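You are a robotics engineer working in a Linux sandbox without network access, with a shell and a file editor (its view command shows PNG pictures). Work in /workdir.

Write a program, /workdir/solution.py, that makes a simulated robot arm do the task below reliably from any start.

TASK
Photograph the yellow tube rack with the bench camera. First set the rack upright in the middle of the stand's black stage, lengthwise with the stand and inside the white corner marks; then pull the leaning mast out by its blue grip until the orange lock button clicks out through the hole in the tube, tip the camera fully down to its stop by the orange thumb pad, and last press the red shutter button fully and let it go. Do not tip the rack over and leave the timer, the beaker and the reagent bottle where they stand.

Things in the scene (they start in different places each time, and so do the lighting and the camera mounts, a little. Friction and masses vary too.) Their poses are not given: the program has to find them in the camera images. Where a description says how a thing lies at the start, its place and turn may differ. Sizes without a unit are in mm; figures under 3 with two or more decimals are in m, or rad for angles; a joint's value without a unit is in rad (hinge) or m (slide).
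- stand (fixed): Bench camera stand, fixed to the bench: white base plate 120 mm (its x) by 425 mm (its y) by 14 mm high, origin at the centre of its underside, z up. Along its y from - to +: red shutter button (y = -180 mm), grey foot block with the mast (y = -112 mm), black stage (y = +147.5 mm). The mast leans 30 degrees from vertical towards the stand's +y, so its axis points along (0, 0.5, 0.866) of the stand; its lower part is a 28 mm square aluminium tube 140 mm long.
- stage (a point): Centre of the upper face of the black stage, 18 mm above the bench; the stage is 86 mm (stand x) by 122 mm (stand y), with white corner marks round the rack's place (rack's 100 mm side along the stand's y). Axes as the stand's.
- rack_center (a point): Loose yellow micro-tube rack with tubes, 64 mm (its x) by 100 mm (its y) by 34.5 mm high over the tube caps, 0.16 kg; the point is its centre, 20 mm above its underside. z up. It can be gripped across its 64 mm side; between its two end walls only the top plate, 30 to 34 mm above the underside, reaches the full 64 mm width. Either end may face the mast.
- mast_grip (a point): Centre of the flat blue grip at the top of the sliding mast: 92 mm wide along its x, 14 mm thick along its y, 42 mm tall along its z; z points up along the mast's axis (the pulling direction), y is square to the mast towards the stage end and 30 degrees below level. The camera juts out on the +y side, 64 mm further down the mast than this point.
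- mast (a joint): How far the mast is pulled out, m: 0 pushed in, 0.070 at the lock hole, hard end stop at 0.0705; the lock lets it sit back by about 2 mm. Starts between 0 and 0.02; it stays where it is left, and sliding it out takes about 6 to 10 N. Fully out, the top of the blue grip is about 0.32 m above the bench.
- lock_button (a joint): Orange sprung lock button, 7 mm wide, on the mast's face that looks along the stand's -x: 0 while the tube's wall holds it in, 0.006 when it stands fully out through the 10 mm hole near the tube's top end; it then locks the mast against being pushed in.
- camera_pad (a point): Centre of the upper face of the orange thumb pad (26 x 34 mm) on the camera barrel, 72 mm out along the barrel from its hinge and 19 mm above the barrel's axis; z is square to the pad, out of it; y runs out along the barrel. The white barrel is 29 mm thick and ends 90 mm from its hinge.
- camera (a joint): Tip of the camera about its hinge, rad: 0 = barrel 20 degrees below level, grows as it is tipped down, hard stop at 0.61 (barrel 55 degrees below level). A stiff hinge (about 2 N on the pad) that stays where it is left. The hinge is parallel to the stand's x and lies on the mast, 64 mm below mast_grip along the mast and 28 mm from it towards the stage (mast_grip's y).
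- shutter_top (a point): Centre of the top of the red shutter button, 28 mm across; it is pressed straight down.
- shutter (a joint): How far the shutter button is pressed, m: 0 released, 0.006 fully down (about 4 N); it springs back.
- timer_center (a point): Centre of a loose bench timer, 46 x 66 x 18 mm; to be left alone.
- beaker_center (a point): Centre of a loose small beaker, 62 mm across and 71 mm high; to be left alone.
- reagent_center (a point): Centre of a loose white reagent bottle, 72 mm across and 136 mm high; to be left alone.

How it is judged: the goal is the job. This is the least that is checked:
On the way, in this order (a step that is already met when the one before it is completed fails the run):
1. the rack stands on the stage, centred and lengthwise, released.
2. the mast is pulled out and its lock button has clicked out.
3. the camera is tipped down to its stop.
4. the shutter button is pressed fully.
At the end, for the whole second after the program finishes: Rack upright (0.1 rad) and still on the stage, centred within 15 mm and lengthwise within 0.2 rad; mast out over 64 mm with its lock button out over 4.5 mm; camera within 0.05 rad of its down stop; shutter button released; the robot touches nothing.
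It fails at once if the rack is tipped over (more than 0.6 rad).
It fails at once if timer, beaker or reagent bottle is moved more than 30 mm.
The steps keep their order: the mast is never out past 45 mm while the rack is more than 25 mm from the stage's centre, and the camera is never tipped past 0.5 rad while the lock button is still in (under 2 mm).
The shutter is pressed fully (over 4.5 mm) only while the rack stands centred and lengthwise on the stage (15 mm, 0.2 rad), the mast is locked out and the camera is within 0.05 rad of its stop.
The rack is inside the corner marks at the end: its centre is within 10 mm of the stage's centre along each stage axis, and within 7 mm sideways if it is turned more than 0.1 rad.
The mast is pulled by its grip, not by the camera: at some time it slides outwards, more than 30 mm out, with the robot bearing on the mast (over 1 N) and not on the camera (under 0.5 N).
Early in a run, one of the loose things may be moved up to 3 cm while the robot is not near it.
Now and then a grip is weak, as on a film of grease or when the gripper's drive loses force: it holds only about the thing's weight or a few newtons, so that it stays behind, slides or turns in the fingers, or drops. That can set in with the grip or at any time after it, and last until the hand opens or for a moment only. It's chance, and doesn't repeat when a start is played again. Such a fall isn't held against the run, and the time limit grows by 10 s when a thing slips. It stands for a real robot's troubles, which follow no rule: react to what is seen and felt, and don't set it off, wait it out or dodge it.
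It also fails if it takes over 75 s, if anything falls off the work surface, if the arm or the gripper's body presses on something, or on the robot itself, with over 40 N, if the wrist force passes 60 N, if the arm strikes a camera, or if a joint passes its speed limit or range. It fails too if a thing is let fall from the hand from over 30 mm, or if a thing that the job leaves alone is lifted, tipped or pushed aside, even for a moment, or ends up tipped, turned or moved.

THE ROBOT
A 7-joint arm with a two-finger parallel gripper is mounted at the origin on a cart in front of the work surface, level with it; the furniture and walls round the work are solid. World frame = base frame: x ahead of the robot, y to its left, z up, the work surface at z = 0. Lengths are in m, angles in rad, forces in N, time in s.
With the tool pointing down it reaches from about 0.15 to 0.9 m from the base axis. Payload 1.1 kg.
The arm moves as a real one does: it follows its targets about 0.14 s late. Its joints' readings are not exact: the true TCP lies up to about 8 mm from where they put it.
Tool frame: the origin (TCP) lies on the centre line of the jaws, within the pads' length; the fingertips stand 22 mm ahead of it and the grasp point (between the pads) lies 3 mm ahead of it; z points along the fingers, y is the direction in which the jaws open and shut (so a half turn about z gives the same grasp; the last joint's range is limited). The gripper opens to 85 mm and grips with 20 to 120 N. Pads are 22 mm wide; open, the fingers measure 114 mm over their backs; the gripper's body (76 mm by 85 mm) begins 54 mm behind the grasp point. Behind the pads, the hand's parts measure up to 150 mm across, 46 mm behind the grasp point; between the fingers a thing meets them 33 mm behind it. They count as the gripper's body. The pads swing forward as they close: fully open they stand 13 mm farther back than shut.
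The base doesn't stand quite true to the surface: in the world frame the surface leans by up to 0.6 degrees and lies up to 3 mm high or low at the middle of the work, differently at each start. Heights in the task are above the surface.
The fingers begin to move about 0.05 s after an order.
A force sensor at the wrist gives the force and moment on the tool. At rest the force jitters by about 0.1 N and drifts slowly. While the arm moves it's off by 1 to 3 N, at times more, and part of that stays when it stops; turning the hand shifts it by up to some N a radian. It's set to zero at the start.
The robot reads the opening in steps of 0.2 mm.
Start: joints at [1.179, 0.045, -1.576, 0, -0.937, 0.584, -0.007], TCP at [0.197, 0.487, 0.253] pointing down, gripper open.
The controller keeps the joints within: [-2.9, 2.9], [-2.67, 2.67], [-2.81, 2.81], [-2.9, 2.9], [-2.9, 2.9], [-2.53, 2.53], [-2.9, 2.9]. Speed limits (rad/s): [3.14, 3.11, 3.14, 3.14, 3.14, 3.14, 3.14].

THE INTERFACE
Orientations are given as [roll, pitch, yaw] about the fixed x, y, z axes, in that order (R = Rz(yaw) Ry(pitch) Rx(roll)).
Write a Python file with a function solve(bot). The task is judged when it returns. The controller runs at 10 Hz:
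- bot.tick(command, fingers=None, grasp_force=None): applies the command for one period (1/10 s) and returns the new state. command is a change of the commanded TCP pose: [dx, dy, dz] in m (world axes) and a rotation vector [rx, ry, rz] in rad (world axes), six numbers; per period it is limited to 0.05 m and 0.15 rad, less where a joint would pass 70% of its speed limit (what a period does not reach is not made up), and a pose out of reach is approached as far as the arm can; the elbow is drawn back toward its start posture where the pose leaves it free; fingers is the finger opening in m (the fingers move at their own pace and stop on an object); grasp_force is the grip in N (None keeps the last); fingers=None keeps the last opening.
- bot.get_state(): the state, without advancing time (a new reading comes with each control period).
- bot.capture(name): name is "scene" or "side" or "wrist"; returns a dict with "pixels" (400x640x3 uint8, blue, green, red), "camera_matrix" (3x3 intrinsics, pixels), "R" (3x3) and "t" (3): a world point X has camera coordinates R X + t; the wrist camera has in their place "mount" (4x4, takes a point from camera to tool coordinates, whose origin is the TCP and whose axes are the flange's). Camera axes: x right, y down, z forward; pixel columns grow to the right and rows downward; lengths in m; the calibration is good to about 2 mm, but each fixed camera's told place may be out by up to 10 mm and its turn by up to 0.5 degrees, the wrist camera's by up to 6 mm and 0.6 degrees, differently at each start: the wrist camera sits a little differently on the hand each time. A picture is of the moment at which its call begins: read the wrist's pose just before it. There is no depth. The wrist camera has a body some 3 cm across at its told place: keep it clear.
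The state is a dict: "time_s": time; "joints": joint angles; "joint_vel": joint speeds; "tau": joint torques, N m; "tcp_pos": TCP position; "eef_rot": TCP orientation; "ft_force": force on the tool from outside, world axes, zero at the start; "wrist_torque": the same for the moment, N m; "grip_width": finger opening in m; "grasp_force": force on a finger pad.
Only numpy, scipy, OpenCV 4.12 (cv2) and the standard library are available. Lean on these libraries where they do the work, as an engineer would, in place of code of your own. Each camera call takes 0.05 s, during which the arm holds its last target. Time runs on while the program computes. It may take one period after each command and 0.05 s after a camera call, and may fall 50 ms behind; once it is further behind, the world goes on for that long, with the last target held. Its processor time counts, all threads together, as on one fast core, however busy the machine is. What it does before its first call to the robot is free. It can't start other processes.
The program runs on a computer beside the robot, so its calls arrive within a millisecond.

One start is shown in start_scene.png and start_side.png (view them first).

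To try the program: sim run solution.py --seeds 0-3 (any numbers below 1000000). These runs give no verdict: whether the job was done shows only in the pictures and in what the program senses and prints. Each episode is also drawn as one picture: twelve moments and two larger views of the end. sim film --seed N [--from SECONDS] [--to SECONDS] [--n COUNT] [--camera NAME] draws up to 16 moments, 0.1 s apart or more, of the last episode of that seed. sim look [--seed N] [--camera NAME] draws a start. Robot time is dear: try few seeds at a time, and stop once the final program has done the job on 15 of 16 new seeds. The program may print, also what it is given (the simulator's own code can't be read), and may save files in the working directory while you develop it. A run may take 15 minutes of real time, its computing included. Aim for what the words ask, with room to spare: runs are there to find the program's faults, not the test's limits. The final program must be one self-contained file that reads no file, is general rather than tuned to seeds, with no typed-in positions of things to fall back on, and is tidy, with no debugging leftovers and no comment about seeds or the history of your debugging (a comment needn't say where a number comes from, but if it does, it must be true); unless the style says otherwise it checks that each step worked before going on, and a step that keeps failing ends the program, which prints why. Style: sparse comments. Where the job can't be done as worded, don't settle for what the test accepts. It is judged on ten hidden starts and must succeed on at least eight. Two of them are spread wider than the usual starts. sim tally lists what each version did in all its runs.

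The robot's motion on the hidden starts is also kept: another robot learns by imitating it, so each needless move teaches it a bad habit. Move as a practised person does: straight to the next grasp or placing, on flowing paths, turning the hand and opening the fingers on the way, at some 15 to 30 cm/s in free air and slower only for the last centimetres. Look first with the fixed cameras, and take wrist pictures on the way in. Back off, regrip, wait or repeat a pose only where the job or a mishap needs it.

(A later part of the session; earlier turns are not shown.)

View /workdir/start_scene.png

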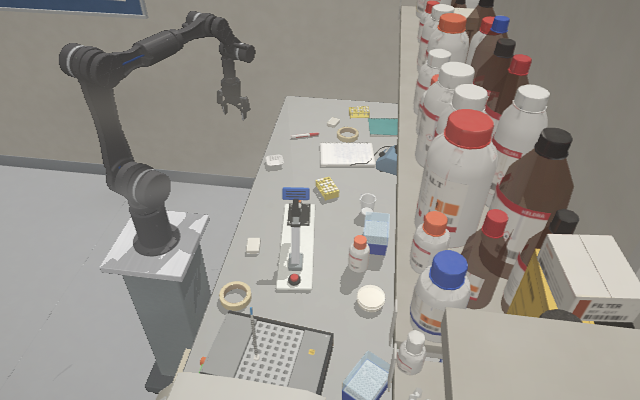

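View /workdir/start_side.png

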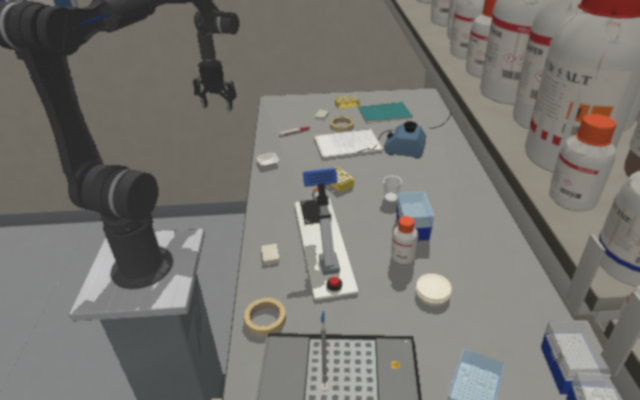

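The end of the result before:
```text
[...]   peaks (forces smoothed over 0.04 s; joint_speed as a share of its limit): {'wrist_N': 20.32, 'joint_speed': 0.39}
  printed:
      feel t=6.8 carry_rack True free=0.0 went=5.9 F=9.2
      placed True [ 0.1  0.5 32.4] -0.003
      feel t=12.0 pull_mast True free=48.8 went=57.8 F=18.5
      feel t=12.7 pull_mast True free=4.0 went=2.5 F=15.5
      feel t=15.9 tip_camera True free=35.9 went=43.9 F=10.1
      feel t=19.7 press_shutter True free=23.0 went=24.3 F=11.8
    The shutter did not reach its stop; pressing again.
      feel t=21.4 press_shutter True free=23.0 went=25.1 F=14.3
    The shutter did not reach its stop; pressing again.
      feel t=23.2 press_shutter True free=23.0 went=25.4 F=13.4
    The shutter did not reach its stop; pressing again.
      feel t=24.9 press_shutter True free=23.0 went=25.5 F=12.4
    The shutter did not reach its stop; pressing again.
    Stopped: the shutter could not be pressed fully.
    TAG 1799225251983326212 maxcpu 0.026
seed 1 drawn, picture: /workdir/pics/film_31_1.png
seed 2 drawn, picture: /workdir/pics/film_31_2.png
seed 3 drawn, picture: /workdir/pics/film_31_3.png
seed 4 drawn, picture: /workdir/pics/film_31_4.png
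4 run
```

```bash
cd /workdir; python3 show.py 1 tl | awk '($1+0>5 && $1+0<11 && !/\(/) || /\(/ || ($1+0>26.3 && $1+0<27.4)'; python3 show.py 4 l | tail -22;  python3 show.py 1 p "range(8,20)"
```

View /workdir/pics/f.png

```text
 5.10 [ 10.7 149.6  84.4] v=10.3 rot=0.01 [ 2.1  2.4 -1.4] 62.5 49 move carry_rack place_rack
 5.25 [ 10.1 141.   84.1] v= 5.8 rot=0.00 [ 1.8  2.3 -1.6] 62.7 40 move carry_rack place_rack
 5.35 [  9.5 139.4  83.5] v= 1.7 rot=0.00 [ 1.7  1.2 -3.5] 61.3 52 move carry_rack place_rack
 5.45 [  8.2 138.8  82. ] v= 2.1 rot=0.00 [ 1.8  2.  -1.2] 61.3 49 move carry_rack place_rack
 5.55 [  6.5 138.3  79.5] v= 3.1 rot=0.00 [ 2.  2. -1.] 61.3 49 move carry_rack place_rack
 5.65 [  5.4 139.   76.6] v= 3.2 rot=0.00 [ 1.8  2.2 -1.6] 61.3 49 move carry_rack place_rack
 5.80 [  3.5 141.6  72.7] v= 3.4 rot=0.00 [ 1.9  2.1 -1.1] 61.3 49 carry_rack place_rack
 5.90 [  2.5 143.1  70.5] v= 2.8 rot=0.00 [ 1.6  2.6 -1.3] 61.3 49 move feel feel
 6.00 [  1.2 144.3  69.3] v= 2.2 rot=0.00 [ 0.8  2.1 -1.1] 61.3 49 move feel feel
 6.10 [  1.1 145.2  69.2] v= 0.9 rot=0.00 [ 1.7  2.5 -0.9] 61.3 49 move feel feel
 6.20 [  1.1 145.5  69.2] v= 0.3 rot=0.00 [ 1.7  2.6 -1.1] 61.3 49 move feel feel
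 6.30 [  1.1 145.4  69.2] v= 0.1 rot=0.00 [ 1.8  2.3 -1. ] 61.3 49 move feel feel
 6.40 [  0.7 145.3  68.2] v= 1.0 rot=0.00 [ 1.6  2.5 -0.9] 61.3 49 move feel feel
 6.50 [  0.4 145.3  66.9] v= 1.4 rot=0.00 [ 1.9  2.1 -1.2] 61.3 49 move feel feel
 6.60 [  0.2 145.3  65.6] v= 1.3 rot=0.00 [1.5 2.6 2.1] 61.3 50 move feel feel
 6.70 [  0.4 145.2  65.1] v= 0.5 rot=0.00 [-1.3  3.6  9.4] 61.3 50 move feel feel
 6.80 [  0.9 145.3  64.3] v= 1.0 rot=0.00 [ 1.5  2.7 -0.1] 67.1 0 open let_go_of_rack place_rack
 6.90 [  0.4 145.3  62.9] v= 1.5 rot=0.00 [1.8 2.4 0.2] 80.5 0 open let_go_of_rack place_rack
 7.00 [  0.4 145.3  62.8] v= 0.2 rot=0.00 [2.  2.5 0.4] 85.1 0 move let_go_of_rack place_rack
 7.10 [  0.4 145.3  63.1] v= 0.3 rot=0.00 [ 2.3  2.5 -0.1] 85.1 0 move let_go_of_rack place_rack
 7.20 [ -2.3 144.8  69.1] v= 6.7 rot=0.00 [ 0.9  2.4 -1. ] 85.1 0 move let_go_of_rack place_rack
 7.30 [ -1.9 144.9  85.1] v=15.9 rot=0.00 [ 1.4  1.4 -0.7] 85.1 0 move let_go_of_rack place_rack
 7.40 [ -0.3 146.4 105.7] v=20.8 rot=0.00 [1.7 1.9 0.4] 85.1 0 move let_go_of_rack place_rack
 7.55 [  1.  147.9 131.4] v=17.2 rot=0.00 [1.8 1.9 0.5] 85.1 0 finish place_rack
 7.65 [ -0.7 148.4 143.3] v=12.0 rot=0.00 [1.3 1.7 0.6] 85.1 0 finish place_rack
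 7.75 [ -0.5 148.9 153.9] v=10.7 rot=0.00 [1.5 1.5 1.7] 85.1 0 finish place_rack
 7.95 [ -0.9 149.3 160. ] v= 3.0 rot=0.00 [1.7 2.  0.1] 85.1 0 move pick_rack place_rack
 8.05 [ -1.1 149.3 159.7] v= 0.3 rot=0.00 [1.8 2.6 1. ] 85.1 0 move pick_rack place_rack
 8.15 [ -1.7 149.6 154.7] v= 5.1 rot=0.00 [2.2 2.  1.5] 85.1 0 move pick_rack place_rack
 8.30 [ -5.1 148.9 138.5] v=11.1 rot=0.00 [1.2 2.7 1.4] 85.1 0 move pick_rack place_rack
 8.40 [ -5.6 148.5 125.2] v=13.4 rot=0.00 [2.3 2.2 1.1] 85.1 0 move pick_rack place_rack
 8.50 [ -6.8 148.4 109.1] v=16.1 rot=0.00 [2.  2.2 0.3] 85.1 0 move pick_rack place_rack
 8.60 [ -7.2 148.4  93.6] v=15.5 rot=0.00 [ 1.5  3.3 -0.1] 85.1 0 move pick_rack place_rack
 8.70 [ -6.7 147.7  79.8] v=13.9 rot=0.00 [ 1.8  2.2 -0.1] 85.1 0 finish pick_rack place_rack
 8.80 [ -6.7 147.3  68.2] v=11.6 rot=0.00 [ 1.7  2.1 -0.1] 85.1 0 finish pick_rack place_rack
 8.90 [ -6.5 147.2  60.6] v= 7.6 rot=0.00 [ 1.5  2.1 -0.1] 85.1 0 finish pick_rack place_rack
 9.00 [ -6.3 147.1  57.3] v= 3.3 rot=0.00 [1.8 2.2 0.1] 79.5 0 close pick_rack place_rack
 9.10 [ -5.8 147.1  56.9] v= 0.7 rot=0.00 [1.7 2.2 0.4] 65.8 0 close pick_rack place_rack
 9.20 [ -5.3 147.1  57.2] v= 0.5 rot=0.00 [-3.1  6.3 22.4] 62.7 45 close pick_rack place_rack
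 9.30 [ -5.3 147.   57.2] v= 0.0 rot=0.00 [-3.   6.2 22.7] 62.7 45 move carry_rack place_rack
 9.45 [ -5.4 147.   57.1] v= 0.1 rot=0.00 [ 1.2  2.3 -0.3] 63.8 5 move carry_rack place_rack
 9.55 [ -7.2 146.5  60.5] v= 3.9 rot=0.00 [ 2.8  2.7 -0.3] 64.0 4 move carry_rack place_rack
 9.65 [ -7.5 145.6  69.1] v= 8.7 rot=0.00 [0.5 1.8 0.3] 64.0 3 move carry_rack place_rack
 9.75 [ -4.  145.6  76.8] v= 8.4 rot=0.00 [1.5 2.3 1.6] 59.0 0 move carry_rack place_rack
 9.85 [  0.2 146.   80.6] v= 5.8 rot=0.00 [1.8 2.3 1.3] 43.9 0 move carry_rack place_rack
 9.95 [  1.2 146.1  79. ] v= 1.9 rot=0.00 [5.5 1.6 5.7] 42.0 3 open let_go_of_rack place_rack
10.05 [  1.3 146.2  77. ] v= 2.0 rot=0.00 [2.1 2.4 0.6] 56.7 0 open let_go_of_rack place_rack
10.15 [  0.7 146.1  75.8] v= 1.3 rot=0.00 [1.9 2.2 0.6] 71.0 0 open let_go_of_rack place_rack
10.25 [  0.6 146.2  75.5] v= 0.4 rot=0.00 [1.9 2.1 0.6] 84.0 0 open let_go_of_rack place_rack
10.35 [  0.4 146.3  75.3] v= 0.2 rot=0.00 [1.8 1.9 0.6] 85.1 0 move let_go_of_rack place_rack
10.45 [ -0.7 146.3  75.7] v= 1.1 rot=0.00 [2.2 2.4 0.1] 85.1 0 move let_go_of_rack place_rack
10.55 [ -2.1 146.3  83.2] v= 7.6 rot=0.00 [ 1.6  1.7 -1.1] 85.1 0 move let_go_of_rack place_rack
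10.65 [ -1.4 146.2 100.4] v=17.2 rot=0.00 [ 2.   2.  -0.4] 85.1 0 move let_go_of_rack place_rack
10.75 [ -0.1 147.1 122.1] v=21.8 rot=0.00 [1.9 2.6 0.1] 85.1 0 finish place_rack
10.85 [  0.6 148.5 141.7] v=19.6 rot=0.00 [1.4 3.2 1.6] 85.1 0 finish place_rack
10.95 [  0.6 149.6 154.4] v=12.7 rot=0.00 [2.1 2.7 1.7] 85.1 0 finish place_rack
26.40 [  -1.  -180.3   89. ] v= 9.7 rot=0.00 [-3.6  0.5 -0.1] 0.0 0 move feel feel
26.50 [  -0.9 -179.9   80.3] v= 8.7 rot=0.00 [-3.2  0.9 -0.5] 0.0 0 move feel feel
26.60 [  -0.9 -180.4   73.4] v= 6.9 rot=0.00 [-3.3  1.1  0.1] 0.0 0 move feel feel
26.70 [  -0.8 -180.8   67.8] v= 5.6 rot=0.00 [-3.8  0.8  0.4] 0.0 0 move feel feel
26.80 [  -0.6 -180.6   62.7] v= 5.1 rot=0.00 [-3.8  0.4  0.7] 0.0 0 move feel feel
26.90 [  -0.5 -180.5   59.2] v= 3.6 rot=0.00 [-4.3  1.   3.3] -0.0 1 move feel feel
27.00 [  -0.4 -180.5   57. ] v= 2.2 rot=0.00 [-4.9  0.5  3.9] -0.0 2 move feel feel
27.10 [  -0.4 -180.4   55.9] v= 1.1 rot=0.00 [-7.2  2.2 13.3] -0.0 7 move feel feel
27.20 [  -0.3 -180.5   55.9] v= 0.1 rot=0.00 [-7.7  2.3 14.4] -0.0 7 move press_shutter
27.30 [  -0.4 -180.5   56.1] v= 0.1 rot=0.00 [-7.5  1.7  9.2] -0.0 4 move press_shutter
0  0.45 ('rack', 'stage') ['rack'] [ 0.5671 -0.0553  0.      0.      0.      0.2119  0.01    0.05  ] [12.  14.   4.1  7. ] [ 0.5026  0.3354  0.028  -0.0021  0.0006  0.8273]
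1  0.80 ('rack', 'stage') ['rack'] [ 0.5671 -0.0553  0.      0.      0.      0.2119  0.01    0.05  ] [12.1 14.1  4.4  7. ] [ 0.5035  0.334   0.0256 -0.0039  0.0018  0.8188]
2  1.15 ('rack', 'stage') ['rack'] [ 0.5671 -0.0553  0.      0.      0.      0.2119  0.01    0.05  ] [12.2 14.2  4.6  7. ] [ 0.5033  0.334   0.0248 -0.0043  0.0046  0.8173]
3  1.50 ('rack', 'stage') ['rack'] [ 0.5671 -0.0553  0.      0.      0.      0.2119  0.01    0.05  ] [12.3 14.3  4.8  7. ] [ 0.5023  0.3348  0.0254 -0.0064  0.0047  0.8189]
4  1.85 ('rack',) ['rack'] [ 0.5671 -0.0553  0.      0.      0.      0.2119  0.01    0.05  ] [12.4 14.3  5.   7. ] [ 0.5017  0.3354  0.0249 -0.0078  0.0055  0.8187]
5  2.10 ('rack',) ['rack'] [ 0.5671 -0.0553  0.      0.      0.      0.2119  0.01    0.05  ] [12.4 14.4  5.1  7. ] [ 0.5012  0.3359  0.0252 -0.0078  0.0087  0.8174]
6  3.15 ('rack', 'stage') ['rack'] [ 0.5671 -0.0553  0.      0.      0.      0.2119  0.01    0.05  ] [12.5 14.4  5.2  7. ] [ 0.5015  0.3367  0.026  -0.007   0.0149  0.8195]
7  3.60 ('rack', 'stage') ['rack'] [ 0.5671 -0.0553  0.      0.      0.      0.2119  0.01    0.05  ] [12.5 14.4  5.3  7. ] [ 0.5006  0.3349  0.0531 -0.0067  0.0169  0.8202]
8  4.05 ('rack', 'stage') ['rack'] [ 0.5671 -0.0553  0.      0.      0.      0.2119  0.01    0.05  ] [12.6 14.5  5.5  7. ] [0.5089 0.2858 0.0799 0.0031 0.02   0.6964]
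9  4.50 ('rack', 'stage') ['rack'] [ 0.5671 -0.0553  0.      0.      0.      0.2119  0.01    0.05  ] [12.7 14.6  5.7  7. ] [0.5213 0.1961 0.0768 0.0114 0.019  0.4776]
10  4.85 ('rack', 'stage') ['rack'] [ 0.5671 -0.0553  0.      0.      0.      0.2119  0.01    0.05  ] [12.7 14.6  5.8  7. ] [0.5303 0.1305 0.0746 0.0101 0.0205 0.3112]
11  5.10 ('rack', 'stage') ['rack', 'stage'] [ 0.5587 -0.0552 -0.005  -0.0051  0.0016  0.2239  0.01    0.05  ] [0.7 0.3 1.8 7. ] [0.5355 0.0961 0.0735 0.0113 0.0184 0.2342]
12  5.65 ('rack', 'stage') ['rack', 'stage'] [ 0.5585 -0.0551 -0.005  -0.0064  0.0028  0.2229  0.01    0.05  ] [0.6 0.3 1.7 7. ] [ 0.5318  0.084   0.059  -0.0171  0.1221  0.2216]
13  7.40 ('rack', 'stage') ['rack', 'stage'] [ 0.5585 -0.0553 -0.0052 -0.0055  0.0038  0.2225  0.01    0.05  ] [0.6 0.3 1.7 7. ] [ 0.5193  0.0912  0.0481 -0.02    0.1213  0.2249]
14  7.75 ('rack', 'stage') ['rack', 'stage'] [ 0.5586 -0.0555 -0.0053 -0.0054  0.0043  0.2228  0.01    0.05  ] [0.7 0.3 1.8 7. ] [0.5192 0.0893 0.0467 0.0129 0.0108 0.2275]
15  7.80 ('rack', 'stage') ['rack', 'stage'] [ 0.5585 -0.0555 -0.0055 -0.0049  0.005   0.2226  0.01    0.05  ] [0.6 0.2 1.7 7. ] [0.5191 0.0889 0.0475 0.0361 0.0153 0.2269]
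16  8.15 ('rack',) ['rack'] [ 0.5585 -0.0555 -0.0055 -0.0049  0.005   0.2226  0.01    0.05  ] [0.9 0.8 1.8 7. ] [0.5193 0.0888 0.0464 0.0195 0.0081 0.2271]
17  9.30 ('rack', 'stage') ['rack', 'stage'] [ 0.5587 -0.0553 -0.0057 -0.0054  0.0063  0.2233  0.01    0.05  ] [0.7 0.6 2.1 7. ] [ 0.52    0.0883  0.0435  0.0314 -0.0153  0.2367]
18 10.95 ('rack', 'stage') ['rack', 'stage'] [ 0.5587 -0.0555 -0.0057 -0.0051  0.0067  0.223   0.01    0.05  ] [0.8 0.3 1.9 7. ] [ 0.5212  0.0891  0.0441 -0.0188  0.0144  0.2247]
19 11.00 ('rack', 'stage') ['rack', 'stage'] [ 0.5585 -0.0556 -0.0058 -0.0047  0.0072  0.2223  0.01    0.05  ] [0.7 0.3 1.8 7. ] [ 0.5211  0.0893  0.0441 -0.0228  0.0056  0.2232]
20 11.35 ('rack',) ['rack'] [ 0.5585 -0.0556 -0.0058 -0.0047  0.0072  0.2223  0.01    0.05  ] [1.  0.8 1.9 7. ] [ 0.5212  0.0893  0.0441 -0.0265  0.0087  0.2226]
21 12.50 ('rack', 'stage') ['rack', 'stage'] [ 0.5585 -0.0553 -0.0059 -0.005   0.0079  0.2227  0.01    0.05  ] [0.7 0.6 2.2 7. ] [ 0.5214  0.0891  0.0442 -0.0039 -0.0048  0.224 ]
22 13.15 ('rack', 'stage') ['rack', 'stage'] [ 0.5584 -0.0552 -0.0053 -0.0059  0.0094  0.2221  0.01    0.05  ] [0.6 0.3 1.7 7. ] [ 0.5265  0.0887  0.0677 -0.0055  0.0136  0.2263]
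23 14.90 ('rack', 'stage') ['rack', 'stage'] [ 0.5582 -0.0554 -0.0052 -0.0068  0.0106  0.2214  0.01    0.05  ] [0.5 0.3 1.5 7. ] [ 0.5262  0.0886  0.0447 -0.0044  0.0267  0.2238]
24 15.25 ('grip', 'pad', 'stage') ['stage'] [ 0.5582 -0.0557 -0.0051 -0.0071  0.011   0.2211  0.01    0.05  ] [0.5 0.3 1.7 7. ] 
25 15.60 ('grip', 'pad', 'stage') ['pad', 'stage'] [ 0.5581 -0.0557 -0.0052 -0.0078  0.0147  0.2213  0.013   0.0467] [0.6 0.3 1.7 2.1] 
26 15.95 ('grip', 'pad', 'stage') ['pad', 'stage'] [ 0.558  -0.0557 -0.0057 -0.0054  0.0143  0.2211  0.0122  0.0431] [0.5 0.2 1.7 2.1] 
27 16.30 ('grip', 'pad', 'stage') ['grip', 'pad', 'stage'] [ 0.5577 -0.0553 -0.0068 -0.001   0.017   0.2214  0.0157  0.0662] [0.5 0.2 1.7 1.5] 
28 16.55 ('grip', 'pad') ['grip', 'pad'] [ 0.5575 -0.0549 -0.006  -0.0051  0.0161  0.2219  0.015   0.0634] [0.7 0.5 1.5 1.2] 
29 20.30 ('pad', 'grip') ['pad', 'grip'] [ 0.5576 -0.0547 -0.0057 -0.0068  0.0162  0.2218  0.0683  0.0611] [0.8 0.7 1.4 1.3] 
30 20.75 ('pad', 'grip') ['pad', 'grip'] [ 0.5577 -0.0552 -0.0054 -0.008   0.0159  0.2217  0.0681  0.0607] [0.9 0.7 1.4 1.2] 
31 21.20 ('pad', 'grip') ['pad', 'grip'] [ 0.5582 -0.0552 -0.0046 -0.0089  0.0151  0.2224  0.068   0.0612] [0.9 0.9 1.3 1.2] 
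32 23.35 ('pad',) ['pad'] [ 0.5582 -0.0555 -0.0055 -0.0084  0.016   0.2227  0.0681  0.6164] [0.9 1.2 1.5 1.2] 
33 24.40 ('shutter',) ['shutter'] [ 0.5569 -0.0582 -0.0048 -0.0106  0.0167  0.2202  0.0681  0.6137] [0.9 1.7 2.2 1.2] 
34 24.75 ('shutter',) ['shutter'] [ 0.5562 -0.0586 -0.006  -0.0093  0.0169  0.2196  0.0683  0.6124] [1.  1.4 2.4 1.2] 
35 25.10 ('shutter',) ['shutter'] [ 0.5557 -0.0585 -0.0086 -0.0072  0.0173  0.2192  0.0687  0.6103] [1.1 1.3 2.6 1.2] 
36 25.45 ('shutter',) ['shutter'] [ 0.5545 -0.0587 -0.0132 -0.0038  0.018   0.2182  0.0692  0.607 ] [1.2 1.  2.6 1.1] 
37 25.80 ('shutter',) ['shutter'] [ 0.5549 -0.0553 -0.0132 -0.0046  0.018   0.2189  0.0691  0.6078] [1.2 0.6 1.9 1.1] 
38 26.05 ('shutter',) ['shutter'] [ 0.5554 -0.054  -0.0114 -0.006   0.0181  0.2193  0.0689  0.6091] [1.2 0.4 1.5 1.1] 
39 27.70 ('shutter',) ['shutter'] [ 0.5558 -0.0536 -0.0103 -0.0063  0.0179  0.2194  0.0688  0.6097] [1.2 0.4 1.4 1.1] 
40 29.45 ('shutter',) ['shutter'] [ 0.556  -0.0535 -0.0098 -0.0063  0.018   0.2194  0.0688  0.61  ] [1.1 0.4 1.3 1.1] 
41 31.20 ('shutter',) ['shutter'] [ 0.556  -0.0534 -0.0095 -0.0061  0.018   0.2194  0.0688  0.6101] [1.1 0.4 1.3 1.1] 
42 32.95 ('shutter',) ['shutter'] [ 0.5561 -0.0534 -0.0094 -0.006   0.018   0.2194  0.0687  0.6102] [1.1 0.4 1.2 1.1] 
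11  5.30 ('rack', 'stage') ['rack', 'stage'] [ 0.6028  0.0056 -0.0038 -0.0021  0.0058 -0.2131  0.01    0.05  ] [0.7 0.3 1.7 7. ] [ 0.6329  0.1537  0.0734 -0.0154  0.0108  2.9224]
12  5.75 ('rack', 'stage') ['rack', 'stage'] [ 0.6026  0.0057 -0.004  -0.0027  0.0066 -0.2138  0.01    0.05  ] [0.6 0.2 1.6 7. ] [ 0.6343  0.1449  0.0654 -0.0155  0.0165  2.9285]
13  7.50 ('rack', 'stage') ['rack', 'stage'] [ 0.6026  0.0056 -0.0037 -0.0034  0.0075 -0.2143  0.01    0.05  ] [0.5 0.3 1.4 7. ] [ 0.6345  0.1503  0.046  -0.0154  0.0156  2.9242]
14  7.85 ('grip', 'pad', 'stage') ['stage'] [ 0.6026  0.0053 -0.0036 -0.0034  0.0077 -0.2146  0.01    0.05  ] [0.5 0.3 1.6 7. ] 
15  8.20 ('grip', 'pad', 'stage') ['pad', 'stage'] [ 0.6026  0.0049 -0.0037 -0.0056  0.0095 -0.2147  0.0082  0.0984] [0.5 0.3 1.5 2.1] 
16  8.55 ('grip', 'pad', 'stage') ['pad', 'stage'] [ 0.6024  0.0049 -0.0044 -0.0081  0.0088 -0.215   0.0084  0.0985] [0.4 0.2 1.5 1.9] 
17  8.90 ('grip', 'pad', 'stage') ['grip', 'pad', 'stage'] [ 0.6025  0.0055 -0.0044 -0.002   0.0114 -0.2143  0.0154  0.155 ] [0.5 0.2 1.5 1.4] 
18  9.15 ('grip', 'pad') ['grip', 'pad'] [ 0.6025  0.0058 -0.0038 -0.0062  0.0124 -0.2142  0.0147  0.1538] [0.6 0.5 1.3 1.1] 
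19 13.00 ('pad', 'grip') ['pad', 'grip'] [ 0.6027  0.006  -0.0038 -0.0065  0.0127 -0.2145  0.0688  0.1544] [0.7 0.7 1.4 1.2] 
20 13.45 ('pad', 'grip') ['pad', 'grip'] [ 0.6026  0.006  -0.0037 -0.0068  0.0129 -0.2143  0.0688  0.1548] [0.8 0.8 1.4 1.2] 
21 13.90 ('pad', 'grip') ['pad', 'grip'] [ 0.6028  0.0059 -0.0028 -0.0075  0.0127 -0.2138  0.0688  0.1554] [0.9 0.9 1.3 1.2] 
22 16.05 ('pad',) ['pad'] [ 0.6025  0.0056 -0.0036 -0.0067  0.0132 -0.2134  0.0688  0.6171] [0.9 1.2 1.5 1.2] 
23 17.10 ('shutter',) ['shutter'] [ 0.6006  0.0039 -0.0024 -0.0091  0.0146 -0.2153  0.0687  0.6151] [1.1 1.5 2.1 1.2] 
24 17.45 ('shutter',) ['shutter'] [ 0.6     0.0037 -0.0032 -0.0084  0.0145 -0.2158  0.0688  0.6138] [1.2 1.3 2.4 1.1] 
25 17.80 ('shutter',) ['shutter'] [ 0.5997  0.0045 -0.0047 -0.0075  0.0144 -0.2161  0.069   0.6127] [1.3 1.1 2.5 1.1] 
26 18.15 ('shutter',) ['shutter'] [ 0.6     0.0055 -0.0073 -0.0061  0.0143 -0.2161  0.0692  0.611 ] [1.3 0.8 2.3 1.1] 
27 18.40 ('shutter',) ['shutter'] [ 0.5999  0.0062 -0.0085 -0.0056  0.0143 -0.2162  0.0693  0.6103] [1.3 0.5 2.  1.1] 
28 18.65 ('shutter',) ['shutter'] [ 0.6001  0.0069 -0.0082 -0.0061  0.0145 -0.2163  0.0692  0.6105] [1.2 0.4 1.6 1.1] 
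29 20.30 ('shutter',) ['shutter'] [ 0.6004  0.0073 -0.0076 -0.0064  0.0145 -0.2162  0.0692  0.6109] [1.2 0.3 1.5 1.1] 
30 22.05 ('shutter',) ['shutter'] [ 0.6006  0.0074 -0.0073 -0.0064  0.0145 -0.2162  0.0692  0.6111] [1.2 0.3 1.4 1.1] 
31 23.80 ('shutter',) ['shutter'] [ 0.6006  0.0074 -0.0071 -0.0064  0.0144 -0.2161  0.0692  0.6112] [1.1 0.3 1.3 1.1] 
32 25.55 ('shutter',) ['shutter'] [ 0.6007  0.0074 -0.007  -0.0064  0.0143 -0.2162  0.0691  0.6113] [1.1 0.3 1.3 1.1]
```

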